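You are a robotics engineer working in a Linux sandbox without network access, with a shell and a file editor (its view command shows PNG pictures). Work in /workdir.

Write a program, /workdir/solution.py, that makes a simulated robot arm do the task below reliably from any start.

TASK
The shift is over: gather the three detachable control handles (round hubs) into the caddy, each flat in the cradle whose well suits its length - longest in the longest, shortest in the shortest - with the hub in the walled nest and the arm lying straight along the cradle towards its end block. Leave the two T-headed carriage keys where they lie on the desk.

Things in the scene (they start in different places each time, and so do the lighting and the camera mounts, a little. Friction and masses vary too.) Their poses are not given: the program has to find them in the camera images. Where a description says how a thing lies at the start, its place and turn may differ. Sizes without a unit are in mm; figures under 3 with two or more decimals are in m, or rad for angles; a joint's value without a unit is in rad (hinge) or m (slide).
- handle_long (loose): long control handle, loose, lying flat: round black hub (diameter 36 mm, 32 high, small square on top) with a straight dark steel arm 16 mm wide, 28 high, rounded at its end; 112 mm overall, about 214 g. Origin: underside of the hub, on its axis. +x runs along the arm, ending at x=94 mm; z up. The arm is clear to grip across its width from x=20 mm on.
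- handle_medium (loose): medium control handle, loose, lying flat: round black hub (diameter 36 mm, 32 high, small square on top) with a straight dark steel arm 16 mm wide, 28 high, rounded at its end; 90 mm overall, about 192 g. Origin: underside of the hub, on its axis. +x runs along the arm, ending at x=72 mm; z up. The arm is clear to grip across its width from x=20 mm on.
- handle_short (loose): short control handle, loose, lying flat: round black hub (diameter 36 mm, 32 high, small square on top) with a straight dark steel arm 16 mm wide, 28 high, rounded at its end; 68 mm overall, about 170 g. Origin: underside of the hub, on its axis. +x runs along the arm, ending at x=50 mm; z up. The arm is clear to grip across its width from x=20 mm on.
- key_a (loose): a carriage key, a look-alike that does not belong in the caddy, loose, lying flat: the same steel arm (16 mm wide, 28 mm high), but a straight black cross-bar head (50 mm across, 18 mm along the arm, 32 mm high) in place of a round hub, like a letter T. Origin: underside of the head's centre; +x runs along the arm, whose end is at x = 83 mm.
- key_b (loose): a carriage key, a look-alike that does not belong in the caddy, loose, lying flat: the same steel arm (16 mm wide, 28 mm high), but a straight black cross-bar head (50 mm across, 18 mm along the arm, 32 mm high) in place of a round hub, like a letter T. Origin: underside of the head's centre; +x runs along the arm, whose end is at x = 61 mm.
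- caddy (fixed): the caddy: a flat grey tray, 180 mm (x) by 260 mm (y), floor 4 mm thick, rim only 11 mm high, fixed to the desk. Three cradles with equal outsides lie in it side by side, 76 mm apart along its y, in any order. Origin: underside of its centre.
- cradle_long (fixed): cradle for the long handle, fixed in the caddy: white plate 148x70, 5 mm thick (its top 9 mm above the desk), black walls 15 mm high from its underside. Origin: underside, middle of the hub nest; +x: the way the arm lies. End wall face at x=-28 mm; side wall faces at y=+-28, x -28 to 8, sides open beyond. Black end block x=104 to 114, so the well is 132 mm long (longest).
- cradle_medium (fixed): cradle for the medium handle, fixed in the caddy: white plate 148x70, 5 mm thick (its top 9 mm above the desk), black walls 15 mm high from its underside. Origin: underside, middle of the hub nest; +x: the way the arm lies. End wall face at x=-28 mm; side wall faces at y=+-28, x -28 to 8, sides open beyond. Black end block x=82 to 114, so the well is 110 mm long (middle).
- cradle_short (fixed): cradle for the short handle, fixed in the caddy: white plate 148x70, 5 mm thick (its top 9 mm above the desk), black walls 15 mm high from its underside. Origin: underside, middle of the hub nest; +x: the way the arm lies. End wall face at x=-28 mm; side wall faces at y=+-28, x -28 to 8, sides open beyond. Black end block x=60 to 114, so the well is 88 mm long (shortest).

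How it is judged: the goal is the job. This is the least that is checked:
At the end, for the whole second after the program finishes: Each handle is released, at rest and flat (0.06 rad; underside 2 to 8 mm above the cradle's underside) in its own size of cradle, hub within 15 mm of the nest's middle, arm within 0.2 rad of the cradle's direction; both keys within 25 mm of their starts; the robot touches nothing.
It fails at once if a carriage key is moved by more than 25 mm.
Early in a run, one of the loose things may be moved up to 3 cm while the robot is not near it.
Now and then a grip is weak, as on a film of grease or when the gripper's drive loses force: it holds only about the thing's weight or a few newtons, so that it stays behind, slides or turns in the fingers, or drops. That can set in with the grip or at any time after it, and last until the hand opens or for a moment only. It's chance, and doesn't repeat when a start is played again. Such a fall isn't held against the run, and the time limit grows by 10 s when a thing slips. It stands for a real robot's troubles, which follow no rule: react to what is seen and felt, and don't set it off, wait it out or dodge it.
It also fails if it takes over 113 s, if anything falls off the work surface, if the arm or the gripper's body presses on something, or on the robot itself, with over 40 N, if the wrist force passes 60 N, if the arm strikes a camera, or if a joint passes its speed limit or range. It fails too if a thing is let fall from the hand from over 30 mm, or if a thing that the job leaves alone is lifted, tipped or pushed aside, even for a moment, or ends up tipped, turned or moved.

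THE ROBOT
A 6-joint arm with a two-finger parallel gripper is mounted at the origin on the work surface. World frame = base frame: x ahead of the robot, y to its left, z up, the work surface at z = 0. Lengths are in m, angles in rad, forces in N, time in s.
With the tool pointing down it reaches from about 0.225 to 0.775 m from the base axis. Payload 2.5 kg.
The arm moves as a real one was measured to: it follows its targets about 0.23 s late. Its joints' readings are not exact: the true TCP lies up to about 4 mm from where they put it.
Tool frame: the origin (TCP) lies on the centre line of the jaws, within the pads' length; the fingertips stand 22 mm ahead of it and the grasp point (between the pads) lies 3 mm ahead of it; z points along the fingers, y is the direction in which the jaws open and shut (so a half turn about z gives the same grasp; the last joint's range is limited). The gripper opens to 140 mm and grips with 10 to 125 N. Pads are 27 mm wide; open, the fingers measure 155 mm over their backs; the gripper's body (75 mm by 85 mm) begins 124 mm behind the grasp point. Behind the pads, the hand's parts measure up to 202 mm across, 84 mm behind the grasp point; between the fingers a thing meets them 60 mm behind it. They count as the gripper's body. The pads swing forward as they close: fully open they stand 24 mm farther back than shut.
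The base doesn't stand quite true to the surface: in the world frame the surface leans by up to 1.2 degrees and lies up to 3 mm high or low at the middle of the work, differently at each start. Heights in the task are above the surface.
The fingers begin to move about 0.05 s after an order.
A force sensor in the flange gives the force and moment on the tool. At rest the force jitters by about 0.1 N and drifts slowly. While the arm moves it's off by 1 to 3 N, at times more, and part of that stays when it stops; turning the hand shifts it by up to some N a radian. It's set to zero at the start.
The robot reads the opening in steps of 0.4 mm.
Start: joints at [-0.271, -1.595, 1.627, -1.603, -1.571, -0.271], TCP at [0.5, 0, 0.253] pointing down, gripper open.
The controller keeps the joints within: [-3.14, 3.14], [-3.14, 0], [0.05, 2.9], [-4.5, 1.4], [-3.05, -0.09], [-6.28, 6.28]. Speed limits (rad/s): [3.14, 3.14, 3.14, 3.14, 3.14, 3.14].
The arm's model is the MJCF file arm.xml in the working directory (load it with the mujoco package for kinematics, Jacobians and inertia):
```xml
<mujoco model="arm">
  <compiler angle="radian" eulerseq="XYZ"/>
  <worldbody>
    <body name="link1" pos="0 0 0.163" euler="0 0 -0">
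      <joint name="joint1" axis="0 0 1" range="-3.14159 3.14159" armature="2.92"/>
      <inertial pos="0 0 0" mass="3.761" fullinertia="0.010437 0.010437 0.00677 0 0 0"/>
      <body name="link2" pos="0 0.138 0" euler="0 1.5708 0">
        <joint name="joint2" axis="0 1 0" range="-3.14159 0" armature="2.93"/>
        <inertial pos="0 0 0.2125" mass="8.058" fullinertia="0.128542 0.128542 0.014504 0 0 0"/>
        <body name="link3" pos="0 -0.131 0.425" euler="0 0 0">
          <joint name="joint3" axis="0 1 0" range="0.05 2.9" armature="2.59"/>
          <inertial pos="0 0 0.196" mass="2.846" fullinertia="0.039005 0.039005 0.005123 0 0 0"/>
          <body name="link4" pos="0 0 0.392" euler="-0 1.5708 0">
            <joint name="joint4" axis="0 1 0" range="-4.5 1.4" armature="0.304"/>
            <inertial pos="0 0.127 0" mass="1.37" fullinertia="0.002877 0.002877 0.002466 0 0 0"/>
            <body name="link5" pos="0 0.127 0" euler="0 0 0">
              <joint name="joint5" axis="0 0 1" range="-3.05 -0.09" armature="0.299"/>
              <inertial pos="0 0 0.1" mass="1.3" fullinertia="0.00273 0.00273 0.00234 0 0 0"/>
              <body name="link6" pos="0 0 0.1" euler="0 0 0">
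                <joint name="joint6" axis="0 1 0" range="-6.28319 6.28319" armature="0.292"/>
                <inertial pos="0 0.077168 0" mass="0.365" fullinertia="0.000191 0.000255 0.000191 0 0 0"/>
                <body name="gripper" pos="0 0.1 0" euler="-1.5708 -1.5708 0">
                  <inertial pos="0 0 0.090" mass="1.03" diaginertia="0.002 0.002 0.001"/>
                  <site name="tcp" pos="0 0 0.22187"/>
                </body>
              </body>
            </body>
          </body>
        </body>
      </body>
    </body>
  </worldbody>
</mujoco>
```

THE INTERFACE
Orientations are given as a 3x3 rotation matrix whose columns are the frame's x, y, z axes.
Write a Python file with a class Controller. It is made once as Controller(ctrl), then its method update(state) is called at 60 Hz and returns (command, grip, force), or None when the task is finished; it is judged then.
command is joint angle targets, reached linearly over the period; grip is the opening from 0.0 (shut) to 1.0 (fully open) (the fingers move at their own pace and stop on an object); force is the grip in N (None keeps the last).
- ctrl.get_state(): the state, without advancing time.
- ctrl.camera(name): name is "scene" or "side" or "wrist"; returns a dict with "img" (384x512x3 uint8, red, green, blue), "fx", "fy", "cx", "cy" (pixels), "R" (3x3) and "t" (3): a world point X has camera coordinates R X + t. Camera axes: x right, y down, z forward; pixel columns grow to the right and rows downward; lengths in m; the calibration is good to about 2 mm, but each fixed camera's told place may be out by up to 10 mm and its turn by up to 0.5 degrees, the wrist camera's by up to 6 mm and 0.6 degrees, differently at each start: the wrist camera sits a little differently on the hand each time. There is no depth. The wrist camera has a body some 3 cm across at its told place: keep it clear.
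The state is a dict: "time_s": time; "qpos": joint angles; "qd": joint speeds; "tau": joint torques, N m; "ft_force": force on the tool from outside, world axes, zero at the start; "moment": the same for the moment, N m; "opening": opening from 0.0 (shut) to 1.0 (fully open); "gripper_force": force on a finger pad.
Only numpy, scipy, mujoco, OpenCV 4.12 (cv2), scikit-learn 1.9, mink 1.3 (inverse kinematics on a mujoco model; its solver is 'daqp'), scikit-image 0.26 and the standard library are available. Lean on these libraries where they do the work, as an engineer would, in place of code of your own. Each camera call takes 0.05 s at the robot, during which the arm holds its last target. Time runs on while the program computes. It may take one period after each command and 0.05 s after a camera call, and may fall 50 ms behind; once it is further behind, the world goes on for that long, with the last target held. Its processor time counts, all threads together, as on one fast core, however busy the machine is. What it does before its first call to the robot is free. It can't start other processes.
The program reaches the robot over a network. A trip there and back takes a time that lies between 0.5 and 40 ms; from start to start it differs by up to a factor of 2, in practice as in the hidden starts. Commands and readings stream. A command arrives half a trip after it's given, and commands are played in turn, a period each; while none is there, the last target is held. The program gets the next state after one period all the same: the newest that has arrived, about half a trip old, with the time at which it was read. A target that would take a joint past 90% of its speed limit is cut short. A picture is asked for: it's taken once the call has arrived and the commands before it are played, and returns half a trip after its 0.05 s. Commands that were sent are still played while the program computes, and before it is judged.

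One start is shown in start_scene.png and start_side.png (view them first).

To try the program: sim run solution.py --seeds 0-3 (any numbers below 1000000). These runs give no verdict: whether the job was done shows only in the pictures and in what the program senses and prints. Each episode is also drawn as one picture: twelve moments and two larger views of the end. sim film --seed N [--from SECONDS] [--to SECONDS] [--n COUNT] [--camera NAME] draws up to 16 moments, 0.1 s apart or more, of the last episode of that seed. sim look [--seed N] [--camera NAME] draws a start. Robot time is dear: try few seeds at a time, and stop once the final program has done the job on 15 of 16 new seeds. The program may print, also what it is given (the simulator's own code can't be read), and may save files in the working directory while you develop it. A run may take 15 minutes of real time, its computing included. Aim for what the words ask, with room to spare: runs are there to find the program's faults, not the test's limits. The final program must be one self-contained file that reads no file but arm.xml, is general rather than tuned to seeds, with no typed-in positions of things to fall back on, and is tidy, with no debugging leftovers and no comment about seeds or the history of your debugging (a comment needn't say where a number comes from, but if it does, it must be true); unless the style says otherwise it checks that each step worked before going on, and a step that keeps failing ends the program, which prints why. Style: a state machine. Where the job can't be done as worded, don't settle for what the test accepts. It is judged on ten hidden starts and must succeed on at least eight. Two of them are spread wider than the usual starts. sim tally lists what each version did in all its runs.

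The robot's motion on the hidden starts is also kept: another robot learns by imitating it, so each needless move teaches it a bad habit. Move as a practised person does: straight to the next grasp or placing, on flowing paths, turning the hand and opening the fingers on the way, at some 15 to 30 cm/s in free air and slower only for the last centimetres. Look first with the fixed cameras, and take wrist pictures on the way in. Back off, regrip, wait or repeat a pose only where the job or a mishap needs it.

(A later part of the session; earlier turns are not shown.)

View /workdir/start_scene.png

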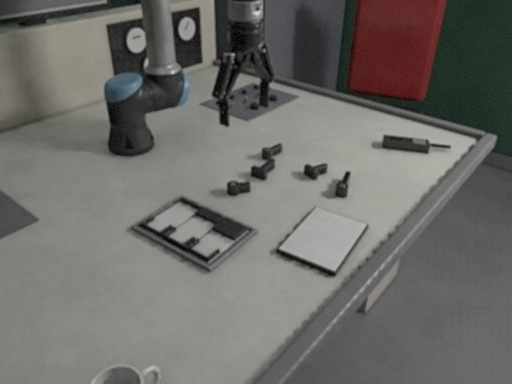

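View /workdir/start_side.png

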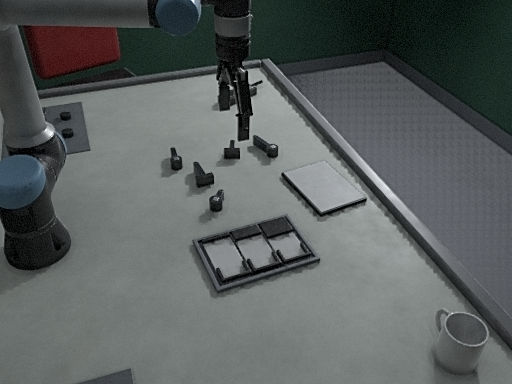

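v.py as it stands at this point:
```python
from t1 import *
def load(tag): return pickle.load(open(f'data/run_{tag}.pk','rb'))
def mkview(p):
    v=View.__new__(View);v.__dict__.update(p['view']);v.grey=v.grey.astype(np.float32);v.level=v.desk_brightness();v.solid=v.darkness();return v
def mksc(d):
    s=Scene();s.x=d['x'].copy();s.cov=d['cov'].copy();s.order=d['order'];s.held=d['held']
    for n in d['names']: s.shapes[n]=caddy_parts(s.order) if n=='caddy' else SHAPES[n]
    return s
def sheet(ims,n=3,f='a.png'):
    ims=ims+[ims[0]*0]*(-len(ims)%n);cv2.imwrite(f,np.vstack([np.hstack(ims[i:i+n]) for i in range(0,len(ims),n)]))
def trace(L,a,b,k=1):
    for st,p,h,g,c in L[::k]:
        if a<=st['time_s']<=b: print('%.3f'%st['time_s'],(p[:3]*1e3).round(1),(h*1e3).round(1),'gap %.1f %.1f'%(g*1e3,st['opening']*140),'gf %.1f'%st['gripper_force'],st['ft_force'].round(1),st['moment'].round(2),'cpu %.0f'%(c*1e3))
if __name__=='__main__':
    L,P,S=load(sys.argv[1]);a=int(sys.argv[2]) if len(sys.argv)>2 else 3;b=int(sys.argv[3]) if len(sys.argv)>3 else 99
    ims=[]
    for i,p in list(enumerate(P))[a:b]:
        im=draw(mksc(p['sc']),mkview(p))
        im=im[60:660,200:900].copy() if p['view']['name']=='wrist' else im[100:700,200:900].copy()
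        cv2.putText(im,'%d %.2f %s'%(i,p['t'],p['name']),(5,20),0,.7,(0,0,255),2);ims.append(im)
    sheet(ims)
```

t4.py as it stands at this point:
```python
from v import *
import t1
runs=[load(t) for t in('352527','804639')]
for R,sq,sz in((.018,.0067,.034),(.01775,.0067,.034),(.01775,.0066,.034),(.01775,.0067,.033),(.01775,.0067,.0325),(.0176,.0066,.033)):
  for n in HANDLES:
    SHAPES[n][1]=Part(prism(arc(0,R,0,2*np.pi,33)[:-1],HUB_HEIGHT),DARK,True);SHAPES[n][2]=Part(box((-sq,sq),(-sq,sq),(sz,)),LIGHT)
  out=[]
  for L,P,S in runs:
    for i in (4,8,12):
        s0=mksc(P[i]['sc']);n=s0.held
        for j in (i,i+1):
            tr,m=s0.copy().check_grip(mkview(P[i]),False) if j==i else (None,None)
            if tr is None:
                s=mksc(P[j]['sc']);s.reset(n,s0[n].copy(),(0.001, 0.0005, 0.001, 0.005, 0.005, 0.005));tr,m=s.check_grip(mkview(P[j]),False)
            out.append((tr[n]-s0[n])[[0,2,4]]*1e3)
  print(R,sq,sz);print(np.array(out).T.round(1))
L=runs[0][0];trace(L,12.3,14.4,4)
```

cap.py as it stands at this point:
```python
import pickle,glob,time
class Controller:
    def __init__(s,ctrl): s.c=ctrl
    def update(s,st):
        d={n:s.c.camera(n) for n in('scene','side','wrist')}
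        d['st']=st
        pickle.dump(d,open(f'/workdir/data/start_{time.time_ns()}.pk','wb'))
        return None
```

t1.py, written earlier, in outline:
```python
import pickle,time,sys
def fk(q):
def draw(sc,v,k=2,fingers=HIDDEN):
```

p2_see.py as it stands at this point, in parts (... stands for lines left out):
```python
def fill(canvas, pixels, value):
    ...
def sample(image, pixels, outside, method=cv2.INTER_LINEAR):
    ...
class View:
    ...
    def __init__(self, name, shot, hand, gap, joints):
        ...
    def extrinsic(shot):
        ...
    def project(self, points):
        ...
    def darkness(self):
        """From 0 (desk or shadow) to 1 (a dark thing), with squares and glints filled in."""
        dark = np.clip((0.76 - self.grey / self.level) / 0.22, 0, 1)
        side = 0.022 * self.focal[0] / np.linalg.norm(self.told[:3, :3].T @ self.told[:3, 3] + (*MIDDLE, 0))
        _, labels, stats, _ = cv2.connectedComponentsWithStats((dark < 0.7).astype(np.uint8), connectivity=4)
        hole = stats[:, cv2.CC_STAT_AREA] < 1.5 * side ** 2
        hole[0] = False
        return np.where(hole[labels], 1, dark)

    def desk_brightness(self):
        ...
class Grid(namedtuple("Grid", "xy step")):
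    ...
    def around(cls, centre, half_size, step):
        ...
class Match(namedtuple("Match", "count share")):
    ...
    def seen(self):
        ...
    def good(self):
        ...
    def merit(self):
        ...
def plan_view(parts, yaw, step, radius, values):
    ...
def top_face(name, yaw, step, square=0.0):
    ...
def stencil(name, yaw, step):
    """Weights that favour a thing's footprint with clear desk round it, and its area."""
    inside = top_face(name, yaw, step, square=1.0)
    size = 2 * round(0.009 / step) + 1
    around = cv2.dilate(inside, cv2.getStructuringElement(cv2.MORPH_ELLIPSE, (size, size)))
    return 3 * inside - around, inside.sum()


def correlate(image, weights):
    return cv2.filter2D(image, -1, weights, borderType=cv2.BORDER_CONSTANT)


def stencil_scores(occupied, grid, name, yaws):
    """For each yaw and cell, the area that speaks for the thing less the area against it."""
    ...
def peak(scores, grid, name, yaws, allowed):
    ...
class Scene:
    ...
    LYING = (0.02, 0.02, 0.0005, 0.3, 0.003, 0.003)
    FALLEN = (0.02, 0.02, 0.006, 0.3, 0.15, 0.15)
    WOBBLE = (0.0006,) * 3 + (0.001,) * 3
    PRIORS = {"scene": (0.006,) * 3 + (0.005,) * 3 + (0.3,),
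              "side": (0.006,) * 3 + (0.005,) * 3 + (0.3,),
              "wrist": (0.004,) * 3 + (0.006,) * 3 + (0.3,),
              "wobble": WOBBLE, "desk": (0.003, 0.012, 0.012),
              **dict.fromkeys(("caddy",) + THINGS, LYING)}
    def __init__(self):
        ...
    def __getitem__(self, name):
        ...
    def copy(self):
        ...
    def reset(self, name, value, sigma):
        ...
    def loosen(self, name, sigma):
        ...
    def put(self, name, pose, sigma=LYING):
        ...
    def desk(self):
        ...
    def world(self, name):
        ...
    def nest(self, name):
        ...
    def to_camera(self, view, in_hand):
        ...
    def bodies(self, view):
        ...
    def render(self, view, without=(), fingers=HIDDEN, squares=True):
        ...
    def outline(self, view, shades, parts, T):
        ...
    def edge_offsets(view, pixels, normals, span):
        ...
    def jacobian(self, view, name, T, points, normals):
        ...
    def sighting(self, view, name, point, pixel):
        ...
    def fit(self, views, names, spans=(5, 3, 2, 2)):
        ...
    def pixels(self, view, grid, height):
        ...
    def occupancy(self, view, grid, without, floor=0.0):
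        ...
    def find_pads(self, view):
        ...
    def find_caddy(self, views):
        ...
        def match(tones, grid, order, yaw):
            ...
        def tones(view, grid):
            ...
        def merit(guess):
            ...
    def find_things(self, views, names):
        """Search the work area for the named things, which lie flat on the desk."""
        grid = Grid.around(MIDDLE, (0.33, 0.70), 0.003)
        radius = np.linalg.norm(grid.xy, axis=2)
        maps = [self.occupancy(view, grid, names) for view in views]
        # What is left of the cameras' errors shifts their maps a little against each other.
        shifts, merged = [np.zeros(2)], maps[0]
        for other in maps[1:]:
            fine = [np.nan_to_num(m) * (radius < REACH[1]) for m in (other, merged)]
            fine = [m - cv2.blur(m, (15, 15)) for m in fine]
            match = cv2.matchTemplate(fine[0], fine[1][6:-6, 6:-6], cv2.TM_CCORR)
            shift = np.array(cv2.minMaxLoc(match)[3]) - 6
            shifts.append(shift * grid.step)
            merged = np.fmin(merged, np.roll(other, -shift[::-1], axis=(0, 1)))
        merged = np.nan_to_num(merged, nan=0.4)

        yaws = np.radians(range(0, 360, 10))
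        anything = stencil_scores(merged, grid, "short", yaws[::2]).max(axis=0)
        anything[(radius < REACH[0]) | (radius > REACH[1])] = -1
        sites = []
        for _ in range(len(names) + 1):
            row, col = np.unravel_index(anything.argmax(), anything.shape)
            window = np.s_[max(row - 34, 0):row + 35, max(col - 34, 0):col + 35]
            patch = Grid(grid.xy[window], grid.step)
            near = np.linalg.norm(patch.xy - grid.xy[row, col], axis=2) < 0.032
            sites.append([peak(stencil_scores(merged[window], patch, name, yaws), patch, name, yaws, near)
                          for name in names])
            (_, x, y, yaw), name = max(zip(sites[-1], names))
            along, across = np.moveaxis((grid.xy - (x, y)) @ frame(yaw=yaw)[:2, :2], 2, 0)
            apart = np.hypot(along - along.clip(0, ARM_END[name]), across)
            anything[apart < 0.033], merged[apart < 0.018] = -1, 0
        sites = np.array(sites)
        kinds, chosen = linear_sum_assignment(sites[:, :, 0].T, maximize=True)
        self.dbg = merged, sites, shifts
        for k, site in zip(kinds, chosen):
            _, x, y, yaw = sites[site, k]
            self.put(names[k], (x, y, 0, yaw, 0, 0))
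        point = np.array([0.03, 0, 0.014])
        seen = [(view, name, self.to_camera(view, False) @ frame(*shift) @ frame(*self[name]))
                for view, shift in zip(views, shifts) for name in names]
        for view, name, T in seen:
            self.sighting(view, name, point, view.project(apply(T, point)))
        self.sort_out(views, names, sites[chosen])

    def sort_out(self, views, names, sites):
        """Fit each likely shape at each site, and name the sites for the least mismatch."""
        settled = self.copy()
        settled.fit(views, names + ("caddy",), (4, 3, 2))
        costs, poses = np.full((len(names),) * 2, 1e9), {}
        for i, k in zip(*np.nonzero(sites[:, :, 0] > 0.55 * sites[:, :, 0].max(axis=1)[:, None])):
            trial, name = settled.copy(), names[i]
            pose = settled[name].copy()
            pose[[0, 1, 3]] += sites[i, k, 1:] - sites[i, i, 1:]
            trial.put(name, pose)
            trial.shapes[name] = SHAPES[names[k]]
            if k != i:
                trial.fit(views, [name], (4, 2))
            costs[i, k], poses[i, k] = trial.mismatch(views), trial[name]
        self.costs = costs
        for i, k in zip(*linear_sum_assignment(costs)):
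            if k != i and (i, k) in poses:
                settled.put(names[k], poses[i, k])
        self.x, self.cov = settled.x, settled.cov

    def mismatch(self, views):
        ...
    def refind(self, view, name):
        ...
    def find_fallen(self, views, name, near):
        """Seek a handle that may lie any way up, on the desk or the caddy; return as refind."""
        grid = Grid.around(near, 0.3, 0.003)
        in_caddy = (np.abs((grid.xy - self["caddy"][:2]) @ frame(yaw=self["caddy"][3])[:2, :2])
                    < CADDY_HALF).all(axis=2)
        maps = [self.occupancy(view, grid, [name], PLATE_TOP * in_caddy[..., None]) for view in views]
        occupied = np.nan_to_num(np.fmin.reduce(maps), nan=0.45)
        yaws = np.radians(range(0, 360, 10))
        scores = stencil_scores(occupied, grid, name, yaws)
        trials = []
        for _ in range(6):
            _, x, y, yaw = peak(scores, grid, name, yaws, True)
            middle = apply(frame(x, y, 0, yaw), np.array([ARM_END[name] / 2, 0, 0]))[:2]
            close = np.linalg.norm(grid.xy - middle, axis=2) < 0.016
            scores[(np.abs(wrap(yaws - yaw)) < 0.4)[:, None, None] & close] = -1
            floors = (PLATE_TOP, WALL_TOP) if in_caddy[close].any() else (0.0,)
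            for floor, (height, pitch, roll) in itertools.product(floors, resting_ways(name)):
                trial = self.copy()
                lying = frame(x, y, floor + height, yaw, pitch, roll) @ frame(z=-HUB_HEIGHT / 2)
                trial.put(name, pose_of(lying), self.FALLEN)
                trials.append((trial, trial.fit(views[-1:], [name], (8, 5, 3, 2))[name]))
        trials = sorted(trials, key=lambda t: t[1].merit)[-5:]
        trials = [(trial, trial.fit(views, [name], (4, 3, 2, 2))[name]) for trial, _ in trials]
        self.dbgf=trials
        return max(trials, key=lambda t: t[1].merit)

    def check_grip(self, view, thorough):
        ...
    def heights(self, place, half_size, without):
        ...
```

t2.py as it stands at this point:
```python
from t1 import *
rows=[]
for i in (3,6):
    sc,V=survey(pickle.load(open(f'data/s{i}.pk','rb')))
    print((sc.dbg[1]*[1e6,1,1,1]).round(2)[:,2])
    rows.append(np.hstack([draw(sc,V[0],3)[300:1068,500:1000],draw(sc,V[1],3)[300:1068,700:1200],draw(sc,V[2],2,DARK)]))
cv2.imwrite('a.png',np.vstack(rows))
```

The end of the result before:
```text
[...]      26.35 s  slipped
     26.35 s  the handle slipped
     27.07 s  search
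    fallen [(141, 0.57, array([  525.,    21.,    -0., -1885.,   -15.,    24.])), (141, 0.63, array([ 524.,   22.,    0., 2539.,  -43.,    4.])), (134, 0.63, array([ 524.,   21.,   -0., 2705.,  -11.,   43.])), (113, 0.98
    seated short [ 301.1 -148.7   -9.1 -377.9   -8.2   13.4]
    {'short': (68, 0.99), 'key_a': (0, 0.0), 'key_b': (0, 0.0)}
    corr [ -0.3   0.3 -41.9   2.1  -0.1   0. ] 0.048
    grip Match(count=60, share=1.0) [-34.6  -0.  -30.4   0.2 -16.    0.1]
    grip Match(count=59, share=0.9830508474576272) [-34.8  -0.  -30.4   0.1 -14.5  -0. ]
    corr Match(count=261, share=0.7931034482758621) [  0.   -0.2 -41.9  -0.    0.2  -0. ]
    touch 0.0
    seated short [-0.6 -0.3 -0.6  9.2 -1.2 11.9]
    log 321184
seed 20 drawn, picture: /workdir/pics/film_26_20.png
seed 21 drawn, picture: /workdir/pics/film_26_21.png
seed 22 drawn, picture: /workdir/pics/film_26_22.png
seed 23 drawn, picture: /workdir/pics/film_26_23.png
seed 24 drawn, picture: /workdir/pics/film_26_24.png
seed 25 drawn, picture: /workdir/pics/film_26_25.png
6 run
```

```bash
cd /workdir; cat > t4.py <<'E'
from v import *
ims=[]
for tag,idx in (('060189',(5,6,9)),('321184',(8,11,17)),('387598',(11,)),('609723',(2,5))):
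    L,P,S=load(tag)
    for i in idx:
        sc=mksc(P[i]['sc'] if tag!='609723' else P[6]['sc'])
        im=draw(sc,mkview(P[i]));im=cv2.resize(im,None,fx=.66,fy=.66,interpolation=3);cv2.putText(im,'%s %d %.2f'%(tag,i,P[i]['t']),(5,20),0,.7,(0,0,255),2);ims.append(im)
sheet(ims)
L=load('060189')[0];trace(L,5.0,7.6,4);print();trace(L,10.3,13,6);print()
L=load('321184')[0];trace(L,12.9,14.4,2)
E
python t4.py
```

View /workdir/a.png

```text
5.000 [507.1 195.6  38.4] [507.4 195.7  28.7] gap 0.0 14.4 gf 40.4 [ 0.9 -1.2  0.9] [ 0.09 -0.27 -0.03] cpu 0
5.067 [507.1 195.6  48.3] [507.  195.6  29.1] gap 0.0 14.4 gf 40.2 [-0.4 -1.4 -2.7] [ 0.07 -0.01 -0.04] cpu 0
5.133 [507.3 195.1  60.9] [506.8 195.6  31.5] gap 0.0 14.4 gf 40.2 [ 0.2 -0.9 -2.7] [ 0.06 -0.03 -0.04] cpu 1
5.200 [508.1 192.9  74.2] [506.8 195.6  36.2] gap 0.0 14.4 gf 40.2 [-0.2 -1.6 -3.2] [ 0.07 -0.02 -0.02] cpu 0
5.350 [509.7 188.1  86.2] [507.6 194.7  54.9] gap 0.0 14.4 gf 40.2 [ 0.4 -1.9 -0.9] [ 0.05 -0.03 -0.03] cpu 2
5.417 [512.5 180.3  95.4] [508.  194.   62.6] gap 0.0 14.4 gf 40.2 [-0.1 -0.7 -1. ] [ 0.12 -0.02 -0.02] cpu 0
5.483 [516.3 169.3 101. ] [508.4 192.4  70.1] gap 0.0 14.4 gf 40.2 [-0.   0.5 -2.2] [ 0.15  0.03 -0.04] cpu 0
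5.550 [521.1 155.4 103.4] [509.6 189.   78.3] gap 0.0 14.4 gf 40.2 [-1.3 -0.4 -1.7] [ 0.2   0.02 -0.03] cpu 0
5.617 [526.6 139.2 103.8] [511.8 183.2  86.1] gap 0.0 14.4 gf 40.2 [-1.  -0.  -1.7] [ 0.2   0.04 -0.03] cpu 1
5.683 [532.7 121.8 103.8] [514.8 174.8  92.4] gap 0.0 14.4 gf 40.2 [-0.4  0.1 -0.8] [ 0.2   0.02 -0.03] cpu 0
5.750 [538.8 104.1 103.8] [518.8 163.8  96.9] gap 0.0 15.5 gf 13.7 [ 0.1 -0.5 -1.2] [ 0.16  0.04 -0.03] cpu 0
5.817 [544.9  86.5 103.8] [523.5 150.6  99.7] gap 0.0 15.5 gf 9.8 [ 0.8 -1.3 -0.5] [ 0.11  0.01 -0.03] cpu 0
5.883 [551.   68.8 103.8] [528.6 135.6 101.3] gap 0.0 12.5 gf 45.8 [ 0.1 -1.4 -2.2] [ 0.1  -0.   -0.02] cpu 0
5.950 [557.   51.2 103.8] [534.3 119.6 102.3] gap 0.0 12.5 gf 45.8 [-1.2 -1.3 -1. ] [ 0.1  -0.02 -0.03] cpu 0
6.017 [563.1  33.5 103.8] [540.2 103.  102.9] gap 0.0 12.5 gf 45.8 [-1.1 -1.6 -1.5] [ 0.08 -0.04 -0.02] cpu 0
6.083 [569.2  15.9 103.8] [546.1  85.9 103.2] gap 0.0 12.5 gf 45.8 [-1.  -0.5 -1.3] [ 0.07 -0.02 -0.03] cpu 0
6.150 [575.3  -1.8 103.8] [552.2  68.6 103.4] gap 0.0 12.5 gf 45.8 [-1.2 -0.6 -1.3] [ 0.06 -0.03 -0.02] cpu 1
6.217 [581.4 -19.4 103.8] [558.2  51.2 103.5] gap 0.0 12.5 gf 45.8 [-1.  -0.7 -1.8] [ 0.05 -0.03 -0.02] cpu 0
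6.283 [587.5 -37.  103.8] [564.3  33.6 103.6] gap 0.0 12.5 gf 45.8 [-0.9 -1.1 -1.8] [ 0.05 -0.03 -0.02] cpu 0
6.350 [593.6 -54.7 103.8] [570.4  16.1 103.7] gap 0.0 12.5 gf 45.8 [-0.4 -1.  -2.1] [ 0.06 -0.03 -0.04] cpu 0
6.417 [599.7 -72.3 103.8] [576.5  -1.5 103.7] gap 0.0 12.5 gf 45.8 [-0.8 -0.4 -2.4] [ 0.05 -0.04 -0.02] cpu 0
6.483 [605.8 -90.  103.8] [582.6 -19.1 103.7] gap 0.0 12.5 gf 45.8 [ 0.2 -1.4 -1.6] [ 0.05 -0.03 -0.03] cpu 0
6.550 [ 611.9 -107.6  103.8] [588.7 -36.8 103.8] gap 0.0 12.5 gf 45.8 [ 0.9 -1.8 -1.9] [ 0.05 -0.03 -0.03] cpu 0
6.617 [ 618.  -125.3  103.8] [594.8 -54.4 103.8] gap 0.0 12.5 gf 45.8 [-0.  -1.  -2.3] [ 0.06 -0.03 -0.03] cpu 0
6.683 [ 624.1 -142.9  103.8] [600.9 -72.  103.8] gap 0.0 12.5 gf 45.8 [-0.6 -1.3 -1.3] [ 0.05 -0.04 -0.03] cpu 0
6.750 [ 630.2 -160.5  103.8] [607.  -89.7 103.8] gap 0.0 12.5 gf 45.8 [-1.1 -1.4 -1.8] [ 0.06 -0.05 -0.02] cpu 0
6.817 [ 636.3 -178.2  103.8] [ 613.1 -107.3  103.9] gap 0.0 12.5 gf 45.8 [-0.6 -1.2 -2.2] [ 0.06 -0.02 -0.03] cpu 0
6.883 [ 642.3 -195.7  103.8] [ 619.2 -125.   103.9] gap 0.0 12.5 gf 45.8 [ 0.6 -0.4 -2. ] [ 0.06 -0.04 -0.02] cpu 0
6.950 [ 648.  -212.2  103.8] [ 625.3 -142.7  103.9] gap 0.0 12.5 gf 45.8 [-0.7 -0.5 -2.6] [ 0.06 -0.04 -0.03] cpu 0
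7.017 [ 653.  -226.6  103.8] [ 631.3 -160.3  103.9] gap 0.0 12.5 gf 45.8 [ 0.4 -0.3 -2. ] [ 0.06 -0.04 -0.03] cpu 0
7.083 [ 657.  -238.2  103.5] [ 637.3 -177.7  103.9] gap 0.0 12.5 gf 45.8 [-0.8 -2.2 -3.2] [ 0.02 -0.06 -0.03] cpu 0
7.150 [ 659.9 -246.6  102.5] [ 643.  -194.3  103.9] gap 0.0 12.5 gf 45.8 [ 0.4 -1.3 -2.7] [-0.03 -0.07 -0.02] cpu 1
7.217 [ 661.8 -251.9  100.5] [ 648.1 -209.5  103.8] gap 0.0 12.5 gf 45.8 [-0.6 -0.7 -1.5] [-0.06 -0.09 -0.02] cpu 0
7.283 [ 662.7 -254.6   97.7] [ 652.4 -222.6  103.4] gap 0.0 12.5 gf 45.8 [ 0.4 -2.7 -3.2] [-0.1  -0.08 -0.04] cpu 0
7.350 [ 662.9 -255.4   94.1] [ 655.9 -233.3  102.5] gap 0.0 12.5 gf 45.8 [-0.  -2.9 -1.7] [-0.1  -0.1  -0.03] cpu 0
7.417 [ 663.  -255.4   89.4] [ 658.4 -241.4  101. ] gap 0.0 12.5 gf 45.8 [ 0.3 -2.5 -1.2] [-0.09 -0.09 -0.03] cpu 14
7.567 [ 663.  -255.4   86.2] [ 661.4 -251.    95.7] gap 0.0 12.5 gf 45.8 [-0.2 -1.7 -1.6] [-0.   -0.07 -0.03] cpu 0

10.325 [514.5 163.8 105.3] [538.  100.8 105.3] gap 0.0 12.5 gf 45.8 [-0.  -1.7 -1.3] [ 0.08 -0.02 -0.04] cpu 0
10.425 [509.4 178.1 104.4] [529.  125.9 105.3] gap 0.0 12.5 gf 45.8 [-0.6 -1.  -1.8] [ 0.15 -0.   -0.04] cpu 0
10.525 [506.8 185.5 101.9] [521.1 148.  105.2] gap 0.0 12.5 gf 45.8 [-0.7 -1.7 -2.4] [ 0.2   0.03 -0.05] cpu 0
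10.625 [506.1 187.5  97.9] [514.7 165.  104.4] gap 0.0 12.5 gf 45.8 [-0.2 -0.6 -1.3] [ 0.22  0.03 -0.06] cpu 0
10.725 [506.1 187.6  93.2] [510.4 176.3 102.5] gap 15.4 12.5 gf 45.8 [-0.7 -1.1 -1. ] [ 0.2   0.02 -0.05] cpu 0
10.825 [506.1 187.6  88.8] [508.  182.5  99.5] gap 15.4 15.5 gf 8.1 [-0.9 -1.4 -1.3] [ 0.15 -0.01 -0.02] cpu 0
10.925 [506.1 187.6  84.4] [506.9 185.4  95.6] gap 15.4 15.5 gf 7.4 [-0.5 -1.2 -1.7] [ 0.1  -0.01 -0.04] cpu 0
11.025 [506.1 187.6  79.7] [506.3 186.6  91.3] gap 15.4 15.5 gf 7.4 [-0.7 -1.2 -1.6] [ 0.09 -0.03 -0.02] cpu 1
11.125 [506.1 187.6  74.2] [506.1 187.2  87. ] gap 15.4 15.5 gf 7.4 [-0.1 -1.7 -1.7] [ 0.08 -0.03 -0.03] cpu 0
11.225 [506.1 187.6  68. ] [506.1 187.4  82.4] gap 15.4 15.5 gf 7.4 [-0.2 -1.  -1.7] [ 0.07 -0.03 -0.02] cpu 0
11.325 [506.1 187.6  62.5] [506.  187.5  77.2] gap 15.4 15.5 gf 7.4 [-0.  -1.4 -1.6] [ 0.05 -0.02 -0.03] cpu 0
11.425 [506.1 187.6  58.5] [506.  187.6  71.6] gap 15.4 15.5 gf 7.4 [-0.6 -1.4 -1.7] [ 0.08 -0.04 -0.03] cpu 0
11.525 [506.1 187.6  56.3] [506.  187.6  66.2] gap 15.4 15.5 gf 7.4 [-0.3 -0.8 -2.3] [ 0.05 -0.04 -0.02] cpu 0
11.625 [506.1 187.7  55.5] [506.  187.6  61.8] gap 15.4 15.5 gf 7.4 [-0.7 -1.6 -1.9] [ 0.05 -0.06 -0.02] cpu 0
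11.725 [506.3 189.1  53.9] [505.9 187.6  58.6] gap 15.4 15.5 gf 7.4 [-0.3 -1.4 -2. ] [ 0.06 -0.04 -0.03] cpu 0
11.825 [506.8 192.   50.4] [506.1 187.9  56.8] gap 15.4 15.5 gf 7.6 [-0.3 -0.9  1.6] [ 0.16  0.01 -0.03] cpu 0
11.925 [507.3 195.2  46.1] [506.4 188.9  54.9] gap 15.4 15.5 gf 7.6 [-0.4 -1.5  1.5] [ 0.14  0.03 -0.05] cpu 0
12.025 [507.6 197.2  42.9] [506.7 190.9  52. ] gap 15.4 15.5 gf 7.5 [-0.7 -1.6  0.7] [-0.24  0.05 -0.04] cpu 0
12.125 [507.7 197.8  42. ] [507.  193.3  48.5] gap 15.4 15.5 gf 7.6 [-0.8 -2.5  0.7] [-0.21  0.   -0.04] cpu 0
12.225 [507.7 197.8  42. ] [508.  195.2  46.2] gap 15.4 15.5 gf 9.1 [-2.8 -4.7 19.5] [-1.17  0.93 -0.03] cpu 0
12.325 [507.7 197.8  42. ] [508.6 196.4  45. ] gap 15.4 15.5 gf 9.5 [-1.9 -5.7 19.7] [-1.4   0.71 -0.03] cpu 0
12.425 [507.7 197.8  42. ] [508.8 196.9  44.2] gap 15.4 15.5 gf 9.7 [-1.7 -5.7 20.3] [-1.47  0.68 -0.03] cpu 0
12.525 [507.7 197.8  42. ] [508.9 197.2  43.9] gap 15.4 15.5 gf 9.8 [-1.8 -5.8 20.7] [-1.5   0.68 -0.04] cpu 0
12.625 [507.7 197.8  42. ] [508.9 197.3  43.7] gap 15.4 15.5 gf 9.8 [-2.  -6.  20.8] [-1.51  0.67 -0.04] cpu 0
12.725 [507.7 197.8  42. ] [509.  197.4  43.7] gap 15.4 15.5 gf 9.9 [-2.2 -5.8 21.5] [-1.56  0.75 -0.03] cpu 0
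12.825 [507.7 197.8  42. ] [509.  197.4  43.7] gap 36.0 15.5 gf 9.9 [-2.4 -5.9 22. ] [-1.61  0.83 -0.04] cpu 1
12.925 [507.7 197.8  42. ] [508.7 197.5  43.4] gap 36.0 19.7 gf 0.0 [-0.1 -0.6 -0.3] [ 0.18  0.02 -0.03] cpu 0

12.917 [541.1  52.2  28.4] [541.   52.1  31.2] gap 0.0 48.0 gf 0.0 [-0.5  0.5  0.2] [-0.   -0.01 -0.01] cpu 0
12.950 [541.1  52.2  28.4] [541.   52.1  30.5] gap 0.0 48.0 gf 0.0 [-0.2  0.7  0.2] [ 0.   -0.02 -0.01] cpu 0
12.983 [541.1  52.2  28.4] [541.   52.2  30. ] gap 0.0 48.0 gf 0.0 [0.1 0.7 0.3] [-0.01 -0.02 -0.01] cpu 0
13.017 [541.1  52.2  28.4] [541.   52.2  29.6] gap 0.0 47.2 gf 0.0 [0.1 0.6 0.1] [-0.01 -0.03 -0.01] cpu 0
13.050 [541.1  52.2  28.4] [541.   52.2  29.3] gap 0.0 40.1 gf 0.0 [0.  0.7 0. ] [-0.   -0.02 -0.01] cpu 0
13.083 [541.1  52.2  28.4] [541.   52.2  29.1] gap 0.0 31.8 gf 0.0 [-0.1  0.7  0.3] [-0.02 -0.02 -0.01] cpu 0
13.117 [541.1  52.2  28.4] [541.   52.2  28.9] gap 0.0 23.4 gf 0.0 [-0.   0.8  0.2] [ 0.   -0.02 -0.01] cpu 0
13.150 [541.1  52.2  28.4] [541.1  52.2  28.8] gap 0.0 15.5 gf 9.4 [ 0.5  0.9 11.3] [0.06 0.32 0.03] cpu 0
13.183 [541.1  52.2  28.4] [541.3  52.1  29. ] gap 0.0 14.0 gf 41.1 [-0.1  1.2  7.1] [ 0.11  0.09 -0.  ] cpu 1
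13.217 [541.1  52.2  28.8] [541.3  52.1  28.9] gap 0.0 14.0 gf 40.8 [-0.8  0.7  6.3] [ 0.06  0.38 -0.01] cpu 0
13.250 [541.1  52.2  29.6] [541.3  52.1  28.9] gap 0.0 14.0 gf 40.9 [-1.1  0.7  7.1] [ 0.05  0.5  -0.02] cpu 1
13.283 [541.1  52.2  31.2] [541.3  52.1  28.9] gap 0.0 14.0 gf 40.9 [-1.6  0.9  7.6] [ 0.05  0.58 -0.02] cpu 0
13.317 [541.1  52.2  33.6] [541.3  52.1  28.9] gap 0.0 14.0 gf 40.9 [-1.4  0.9  7.4] [ 0.05  0.58 -0.02] cpu 0
13.350 [541.1  52.2  36.8] [541.3  52.1  28.9] gap 0.0 14.0 gf 40.7 [-0.2  0.3  4.4] [ 0.02  0.1  -0.01] cpu 0
13.383 [541.1  52.2  41. ] [541.3  52.1  29. ] gap 0.0 14.0 gf 40.3 [0.4 0.4 0.4] [-0.01 -0.16  0.01] cpu 0
13.417 [541.1  52.2  46. ] [541.1  52.2  29.1] gap 0.0 15.1 gf 17.2 [ 0.   0.5 -1.2] [-0.01 -0.06 -0.  ] cpu 0
13.450 [541.   52.1  51.7] [540.9  52.2  29.6] gap 0.0 15.9 gf 6.4 [ 0.1  0.6 -0.8] [-0.01 -0.04  0.  ] cpu 1
13.483 [540.9  51.9  58. ] [540.9  52.2  30.5] gap 0.0 15.9 gf 4.8 [-0.1  0.6 -0.7] [-0.04 -0.09  0.01] cpu 0
13.517 [540.5  51.4  64.7] [540.9  52.2  32. ] gap 0.0 15.9 gf 4.5 [ 0.2  0.5 -0.9] [-0.04 -0.09 -0.  ] cpu 0
13.550 [539.9  50.4  71.4] [540.9  52.2  34.1] gap 0.0 15.9 gf 4.3 [-0.2  0.4 -0.9] [-0.05 -0.09 -0.  ] cpu 0
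13.583 [538.9  48.9  78. ] [540.9  52.1  36.8] gap 0.0 15.9 gf 4.1 [ 0.   0.1 -1.2] [-0.03 -0.1  -0.01] cpu 0
13.717 [537.   46.   87.1] [540.7  51.4  53.5] gap 0.0 15.1 gf 0.0 [-0.7  1.2 -0.5] [ 0.02  0.01 -0.  ] cpu 0
13.750 [535.9  44.4  92.3] [540.6  51.   58.2] gap 0.0 3.0 gf 0.0 [0.2 1.  0.8] [-0.02 -0.02 -0.01] cpu 1
13.783 [535.2  43.2  96.1] [540.5  50.6  62.4] gap 0.0 0.4 gf 0.0 [0.  0.5 1.2] [-0.03 -0.03 -0.01] cpu 0
13.817 [534.7  42.5  98.5] [540.2  50.1  66. ] gap 0.0 0.0 gf 0.0 [-0.1  1.3  0. ] [ 0.03 -0.05 -0.01] cpu 0
13.850 [534.5  42.2  99.5] [539.7  49.6  69.7] gap 0.0 0.0 gf 0.0 [-0.1  1.2 -0.4] [ 0.02 -0.03 -0.01] cpu 0
13.883 [534.4  42.1  99.6] [539.1  48.8  73.6] gap 0.0 0.0 gf 0.0 [-0.5  1.7 -0.6] [ 0.01 -0.05 -0.01] cpu 1
13.917 [534.4  42.1  99.6] [538.5  47.8  77.6] gap 0.0 0.0 gf 0.0 [-0.6  0.3  0.3] [ 0.   -0.04 -0.  ] cpu 0
13.950 [534.4  42.1  99.6] [537.9  46.9  81.5] gap 0.0 0.0 gf 0.0 [0.  0.6 0.5] [-0.02 -0.01 -0.01] cpu 0
13.983 [534.4  42.1  99.6] [537.4  46.   85.1] gap 0.0 0.0 gf 0.0 [-0.5  0.1  0.2] [-0.03 -0.01 -0.01] cpu 1
14.017 [534.4  42.1  99.6] [536.9  45.2  88.2] gap 0.0 0.0 gf 0.0 [-0.4  0.1  0.4] [-0.04 -0.01 -0.01] cpu 1
14.050 [534.4  42.1  99.6] [536.4  44.5  90.8] gap 0.0 0.0 gf 0.0 [-0.5  0.7  0.2] [-0.04 -0.01 -0.02] cpu 0
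14.083 [534.4  42.1  99.6] [536.1  43.9  92.8] gap 0.0 0.0 gf 0.0 [-0.4  0.5  0.7] [-0.03  0.   -0.01] cpu 0
14.117 [534.4  42.1  99.6] [535.7  43.5  94.4] gap 0.0 0.0 gf 0.0 [-0.   1.1  0.4] [-0.03  0.   -0.01] cpu 1
14.150 [534.4  42.1  99.6] [535.4  43.2  95.7] gap 0.0 0.0 gf 0.0 [-0.1  0.6 -0.1] [-0.02 -0.   -0.01] cpu 0
14.183 [534.4  42.1  99.6] [535.2  42.9  96.6] gap 0.0 0.0 gf 0.0 [-0.1  1.   0. ] [-0.03 -0.01 -0.01] cpu 0
14.217 [534.4  42.1  99.6] [535.   42.7  97.4] gap 0.0 0.0 gf 0.0 [0.1 0.9 0.2] [-0.02 -0.02 -0.01] cpu 1
14.250 [534.4  42.1  99.6] [534.9  42.6  97.9] gap 0.0 0.0 gf 0.0 [-0.1  1.3  0.6] [-0.02 -0.02 -0.01] cpu 0
14.283 [534.4  42.1  99.6] [534.8  42.5  98.3] gap 0.0 0.0 gf 0.0 [0.1 1.  0.3] [-0.03 -0.02 -0.01] cpu 0
14.317 [534.4  42.1  99.6] [534.7  42.4  98.6] gap 0.0 0.0 gf 0.0 [-0.2  1.   0.3] [-0.02 -0.03 -0.01] cpu 0
14.350 [534.4  42.1  99.7] [534.6  42.3  98.9] gap 140.0 0.0 gf 0.0 [-0.3  0.9  0.2] [-0.01 -0.02 -0.01] cpu 0
14.383 [534.4  42.1 100. ] [534.6  42.3  99.1] gap 140.0 0.0 gf 0.0 [0.1 1.  0.2] [-0.02 -0.02 -0.01] cpu 0
```

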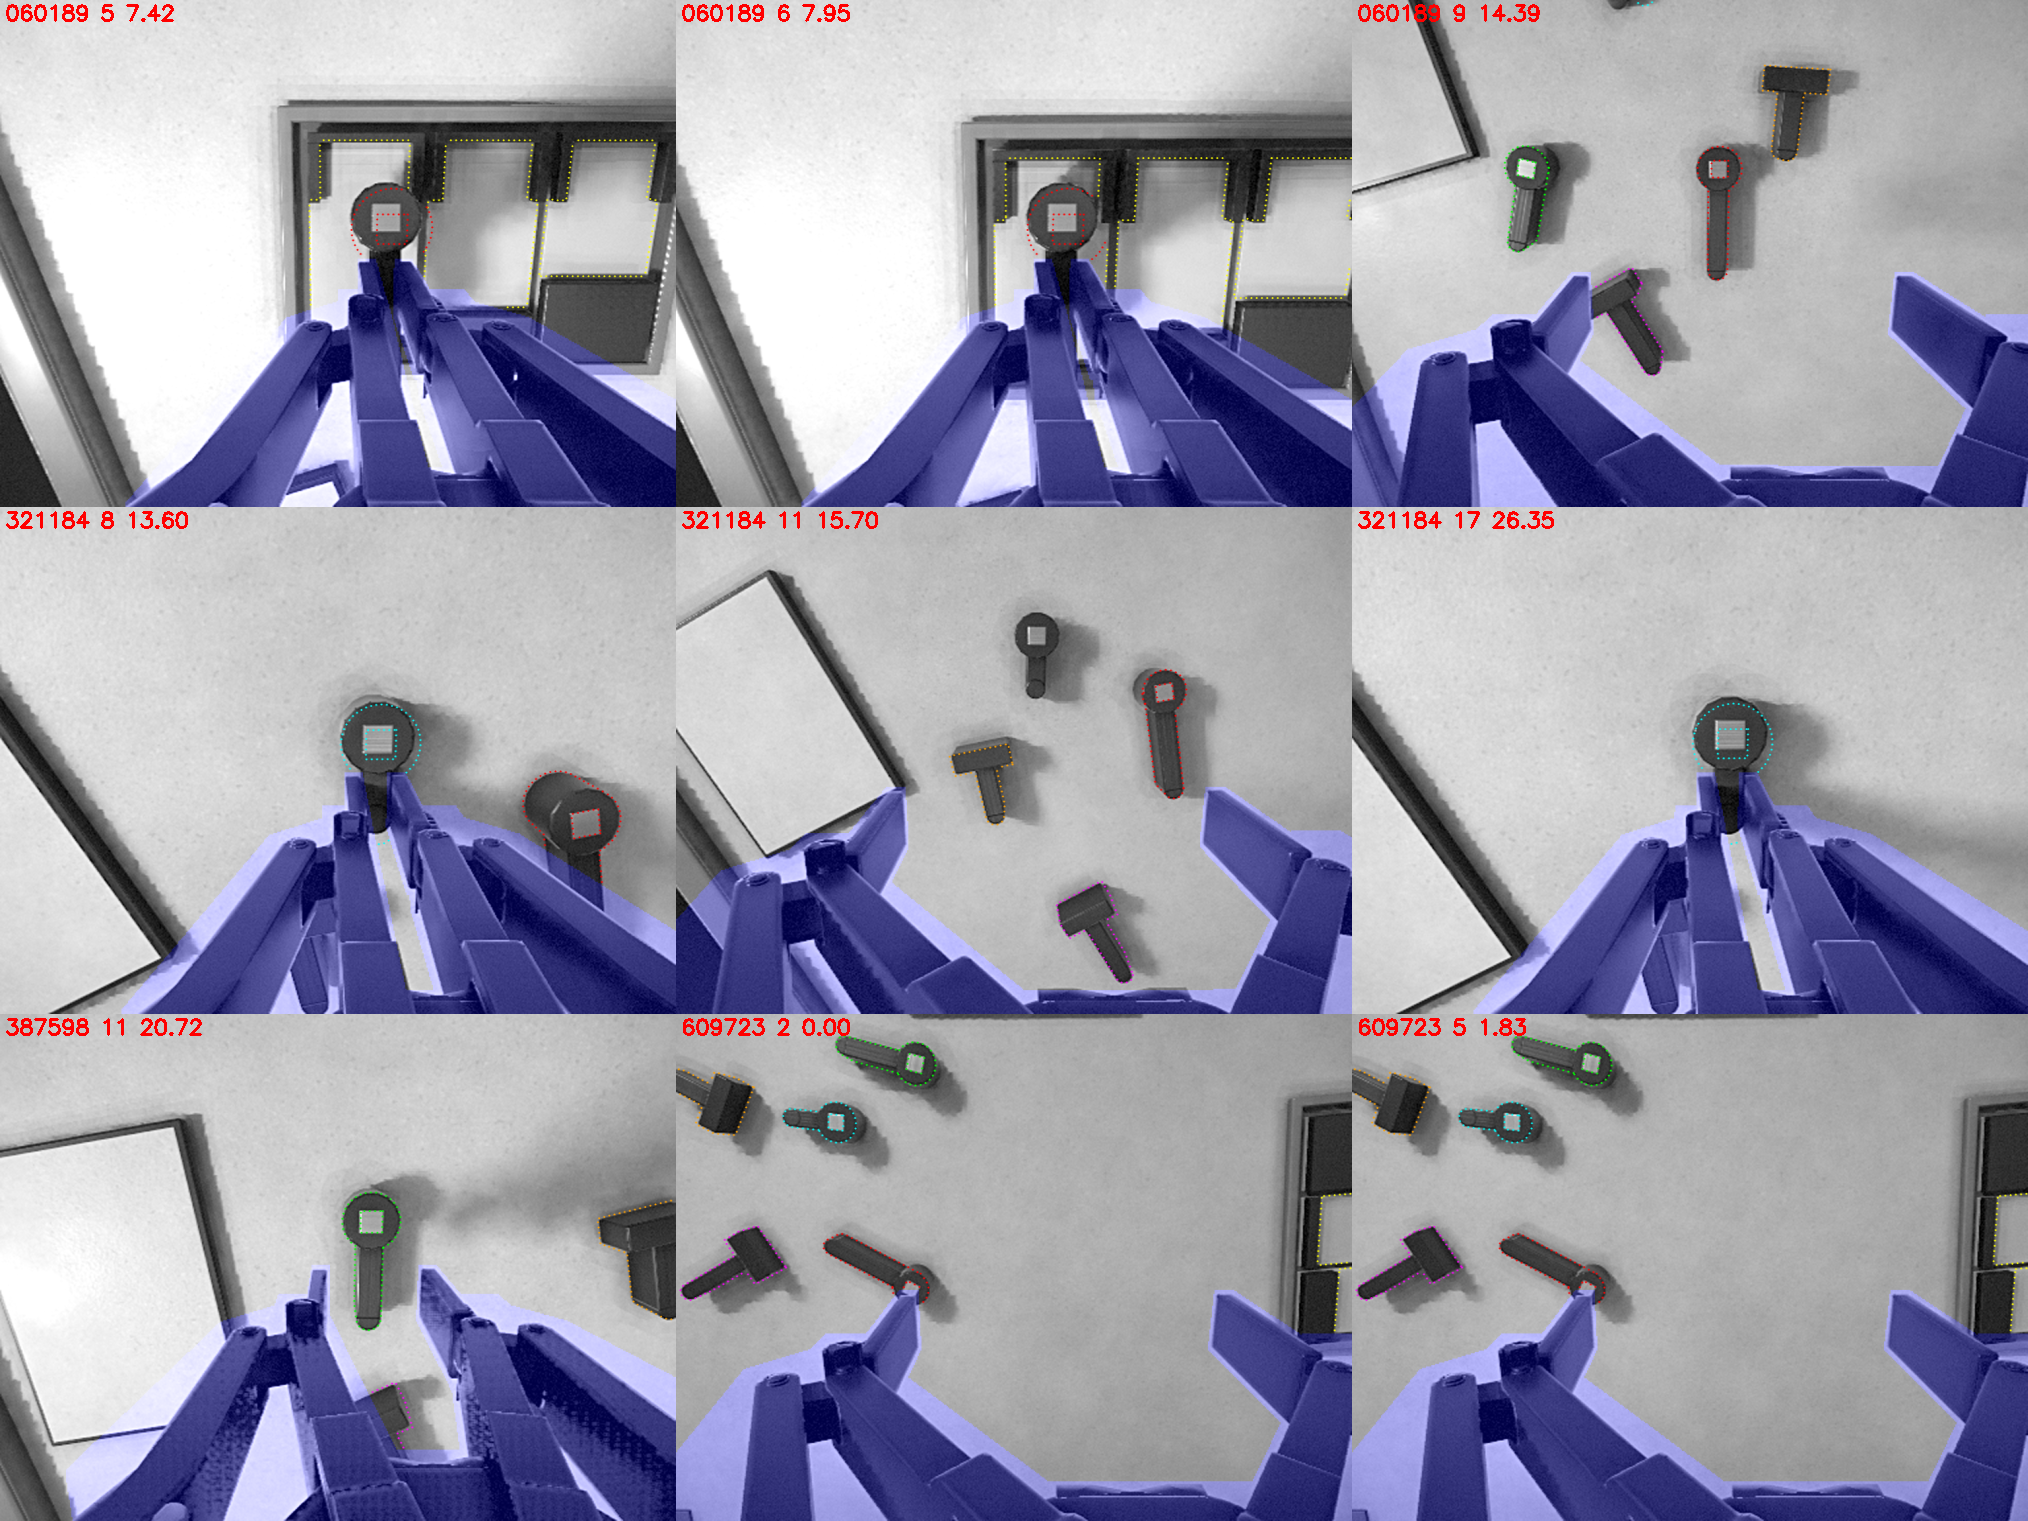

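```bash
cd /workdir; cat > t5.py <<'E'
from v import *
L,P,S=load('609723');V=[mkview(p) for p in P[:3]]
sc=Scene();sc.find_pads(V[2]);sc.find_caddy(V[:2]);mg=None
sc.find_things(V,THINGS);print(sc.dbg[2],(sc.dbg[1]*[1e6,1,1,1]).round(3)[:,1],sc.costs.round());print(sc.fit(V,THINGS+('caddy',),(2,2)))
cv2.imwrite('a.png',np.hstack([draw(sc,V[0],3)[300:1068,500:1000],draw(sc,V[1],3)[300:1068,700:1200],draw(sc,V[2],2,DARK)]))
E
python t5.py
```

View /workdir/a.png

```text
[array([0., 0.]), array([ 0.   , -0.012]), array([ 0.003, -0.006])] [[  757.733     0.62      0.287     1.222]
 [  679.72      0.467     0.287     1.92 ]
 [  667.638     0.443     0.131     1.047]
 [ -169.8       0.599     0.186     1.571]
 [  -54.508     0.65      0.115     1.396]
 [-1532.559     0.492     0.288     3.491]] [[1.4293e+05 1.4325e+05 1.0000e+09 1.0000e+09 1.0000e+09]
 [1.0000e+09 1.0000e+09 1.0000e+09 1.0000e+09 1.0000e+09]
 [1.0000e+09 1.0000e+09 1.4293e+05 1.0000e+09 1.0000e+09]
 [1.0000e+09 1.4327e+05 1.4348e+05 1.4293e+05 1.4311e+05]
 [1.0000e+09 1.4296e+05 1.4304e+05 1.4295e+05 1.4293e+05]]
{'long': Match(count=142, share=0.9507042253521126), 'medium': Match(count=134, share=0.917910447761194), 'short': Match(count=108, share=0.9444444444444444), 'key_a': Match(count=136, share=0.9191176470588235), 'key_b': Match(count=96, share=0.8958333333333334), 'caddy': Match(count=425, share=0.9035294117647059)}
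```

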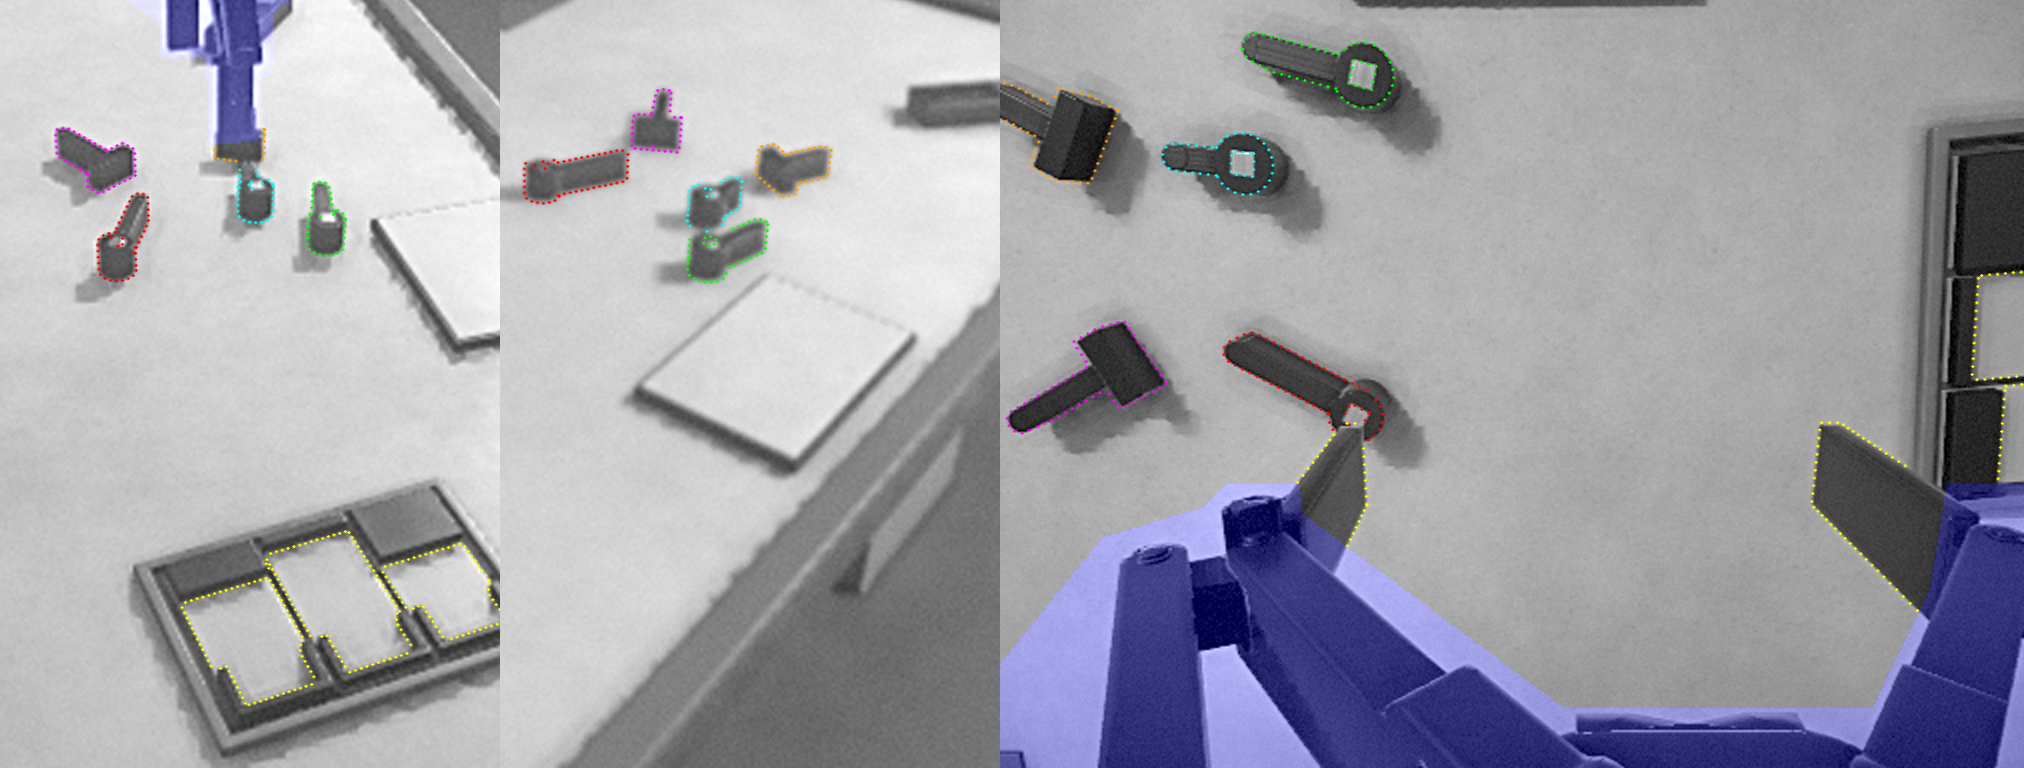

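```bash
cd /workdir; sim run cap.py --seeds 100-131 | tail -1; python - <<'E'
import glob,os,pickle
fs=sorted(glob.glob('data/start_1*'))
for i,f in enumerate(fs): os.rename(f,f'data/s{16+i}.pk')
s=open('p2_see.py').read()
s=s.replace('''        shifts, merged = [np.zeros(2)], maps[0]
        for other in maps[1:]:
            fine = [np.nan_to_num(m) * (radius < REACH[1]) for m in (other, merged)]
''','''        shifts, aligned = [np.zeros(2)], maps[:1]
        for other in maps[1:]:
            fine = [np.nan_to_num(m) * (radius < REACH[1]) for m in (other, consensus(aligned))]
''').replace('''            merged = np.fmin(merged, np.roll(other, -shift[::-1], axis=(0, 1)))
        merged = np.nan_to_num(merged, nan=0.4)
''','''            aligned.append(np.roll(other, -shift[::-1], axis=(0, 1)))
        merged = np.nan_to_num(consensus(aligned), nan=0.4)
''')
s=s.replace("np.nan_to_num(np.fmin.reduce(maps), nan=0.45)","np.nan_to_num(consensus(maps), nan=0.45)")
s=s.replace('''def correlate(''','''def consensus(maps):
    """What several occupancy maps agree on, forgiving one that glare has paled."""
    ranked = np.sort(maps, axis=0)
    runner_up = ranked[min(1, len(maps) - 1)]
    return ranked[0] + MIX * np.nan_to_num(runner_up - ranked[0])


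def correlate(''')
s=s.replace("(0.76 - self.grey / self.level) / 0.22","(HI - self.grey / self.level) / WD")
s=s.replace("np.nonzero(sites[:, :, 0] > 0.55 * sites[:, :, 0].max(axis=1)[:, None])","np.nonzero(likely)")
s=s.replace("        costs, poses = np.full","        scores = sites[:, :, 0]\n        likely = (scores > scores.max(axis=1)[:, None] - 0.0005) | np.eye(len(names), dtype=bool)\n        costs, poses = np.full")
s="MIX,HI,WD=.35,.8,.24\n"+s
open('p2_see.py','w').write(s)
E
cat > t6.py <<'E'
from v import *
import t1,glob
from multiprocessing import Pool
def views(f):
    if 'run_' in f: return [mkview(p) for p in pickle.load(open(f,'rb'))[1][:3]]
    D=pickle.load(open(f,'rb'));H,J=fk(D['st']['qpos']);return [View(n,D[n],H,.14,J) for n in('side','scene','wrist')]
def one(a):
    f,par=a
    if par: t1.MIX,t1.HI,t1.WD=par
    V=views(f);sc=Scene();pm=sc.find_pads(V[2]);sc.find_caddy(V[:2]);sc.find_things(V,THINGS);r=sc.fit(V,THINGS+('caddy',),(2,2))
    S=sc.dbg[1][:,:,0]*1e6;al=sorted((sum(S[p[k],k] for k in range(5)) for p in itertools.permutations(range(6),5)),reverse=True)
    C=sc.costs;bl=sorted(sum(C[k,p[k]] for k in range(5)) for p in itertools.permutations(range(5)))
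    m=np.sort(S.max(1))
    return min(x.share for x in r.values()),m[1],m[1]-m[0],al[0]-al[1],min(bl[1]-bl[0],999),np.trace(C)-bl[0],pm.share,np.linalg.norm(sc['wrist'][:3]-(.0006,.0025,-.002))*1e3
fs=[f'data/s{i}.pk' for i in range(48)]+sorted(glob.glob('data/run_*'))
if __name__=='__main__':
  for par in eval(sys.argv[1]):
    R=np.array(Pool(4).map(one,[(f,par) for f in fs]));print(par,'min',R.min(0).round(2),'p10',np.percentile(R,10,axis=0).round(2),'max',R.max(0).round(2))
    for f,r in zip(fs,R):
        if r[0]<.7 or r[5]>0 or r[7]>7 or r[6]<.5: print('    ',f,r.round(2))
E
export OMP_NUM_THREADS=1; python t6.py "[(0,.76,.22),(.35,.76,.22),(.35,.84,.26),(.2,.86,.26),(.35,.9,.4)]"
```

```text
32 run
(0, 0.76, 0.22) min [  0.63 -23.63 396.21 312.14   4.67   0.     0.5    1.56] p10 [  0.84 803.15 899.39 418.85 228.38   0.     0.64   2.5 ] max [   0.96 1046.18 2198.33  636.83  694.27  152.92    0.98    7.69]
     data/s23.pk [  0.65 873.08 396.21 410.62 330.89   0.     0.81   3.98]
     data/s31.pk [   0.9   837.03 1853.83  567.83  277.17    0.      0.7     7.69]
     data/s43.pk [   0.63  873.16 1890.84  530.24    4.67  152.92    0.79    3.07]
(0.35, 0.76, 0.22) min [  0.65 297.33 358.12 393.55 117.75   0.     0.5    1.56] p10 [  0.86 833.84 967.63 461.18 173.25   0.     0.64   2.5 ] max [   0.95 1029.94 2122.96  660.54  659.72    0.      0.98    7.69]
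     data/s23.pk [  0.65 777.02 358.12 424.41 338.91   0.     0.81   3.95]
     data/s31.pk [   0.9   926.93 1869.18  576.99  277.17    0.      0.7     7.69]
(0.35, 0.84, 0.26) min [  0.71 450.53 389.36 408.21  17.16   0.     0.5    1.59] p10 [   0.85  832.3  1270.95  446.38  136.66    0.      0.64    2.48] max [   0.95 1019.37 2076.19  679.7   707.47    0.      0.98    7.8 ]
     data/s31.pk [   0.9   872.26 1733.94  568.33  279.86    0.      0.7     7.8 ]
(0.2, 0.86, 0.26) min [  0.48 361.58 412.64 338.85   9.72   0.     0.5    1.56] p10 [   0.85  869.64 1082.52  474.31  173.77    0.      0.64    2.5 ] max [   0.96 1042.4  2087.42  690.66  681.88    9.72    0.98    7.81]
     data/s31.pk [   0.89  862.21 1700.37  564.22  312.61    0.      0.7     7.81]
     data/s44.pk [   0.48  843.01 1575.93  524.99    9.72    9.72    0.67    6.11]
(0.35, 0.9, 0.4) min [  0.78 275.7  412.75 388.81   6.56   0.     0.5    1.56] p10 [   0.86  770.32 1133.98  461.61  201.28    0.      0.64    2.5 ] max [   0.96  955.97 1952.91  656.62  676.42    6.56    0.98    7.69]
     data/s31.pk [   0.88  852.73 1628.33  536.55  311.73    0.      0.7     7.69]
     data/s43.pk [   0.81  810.85 1713.58  471.99    6.56    6.56    0.79    2.83]
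```

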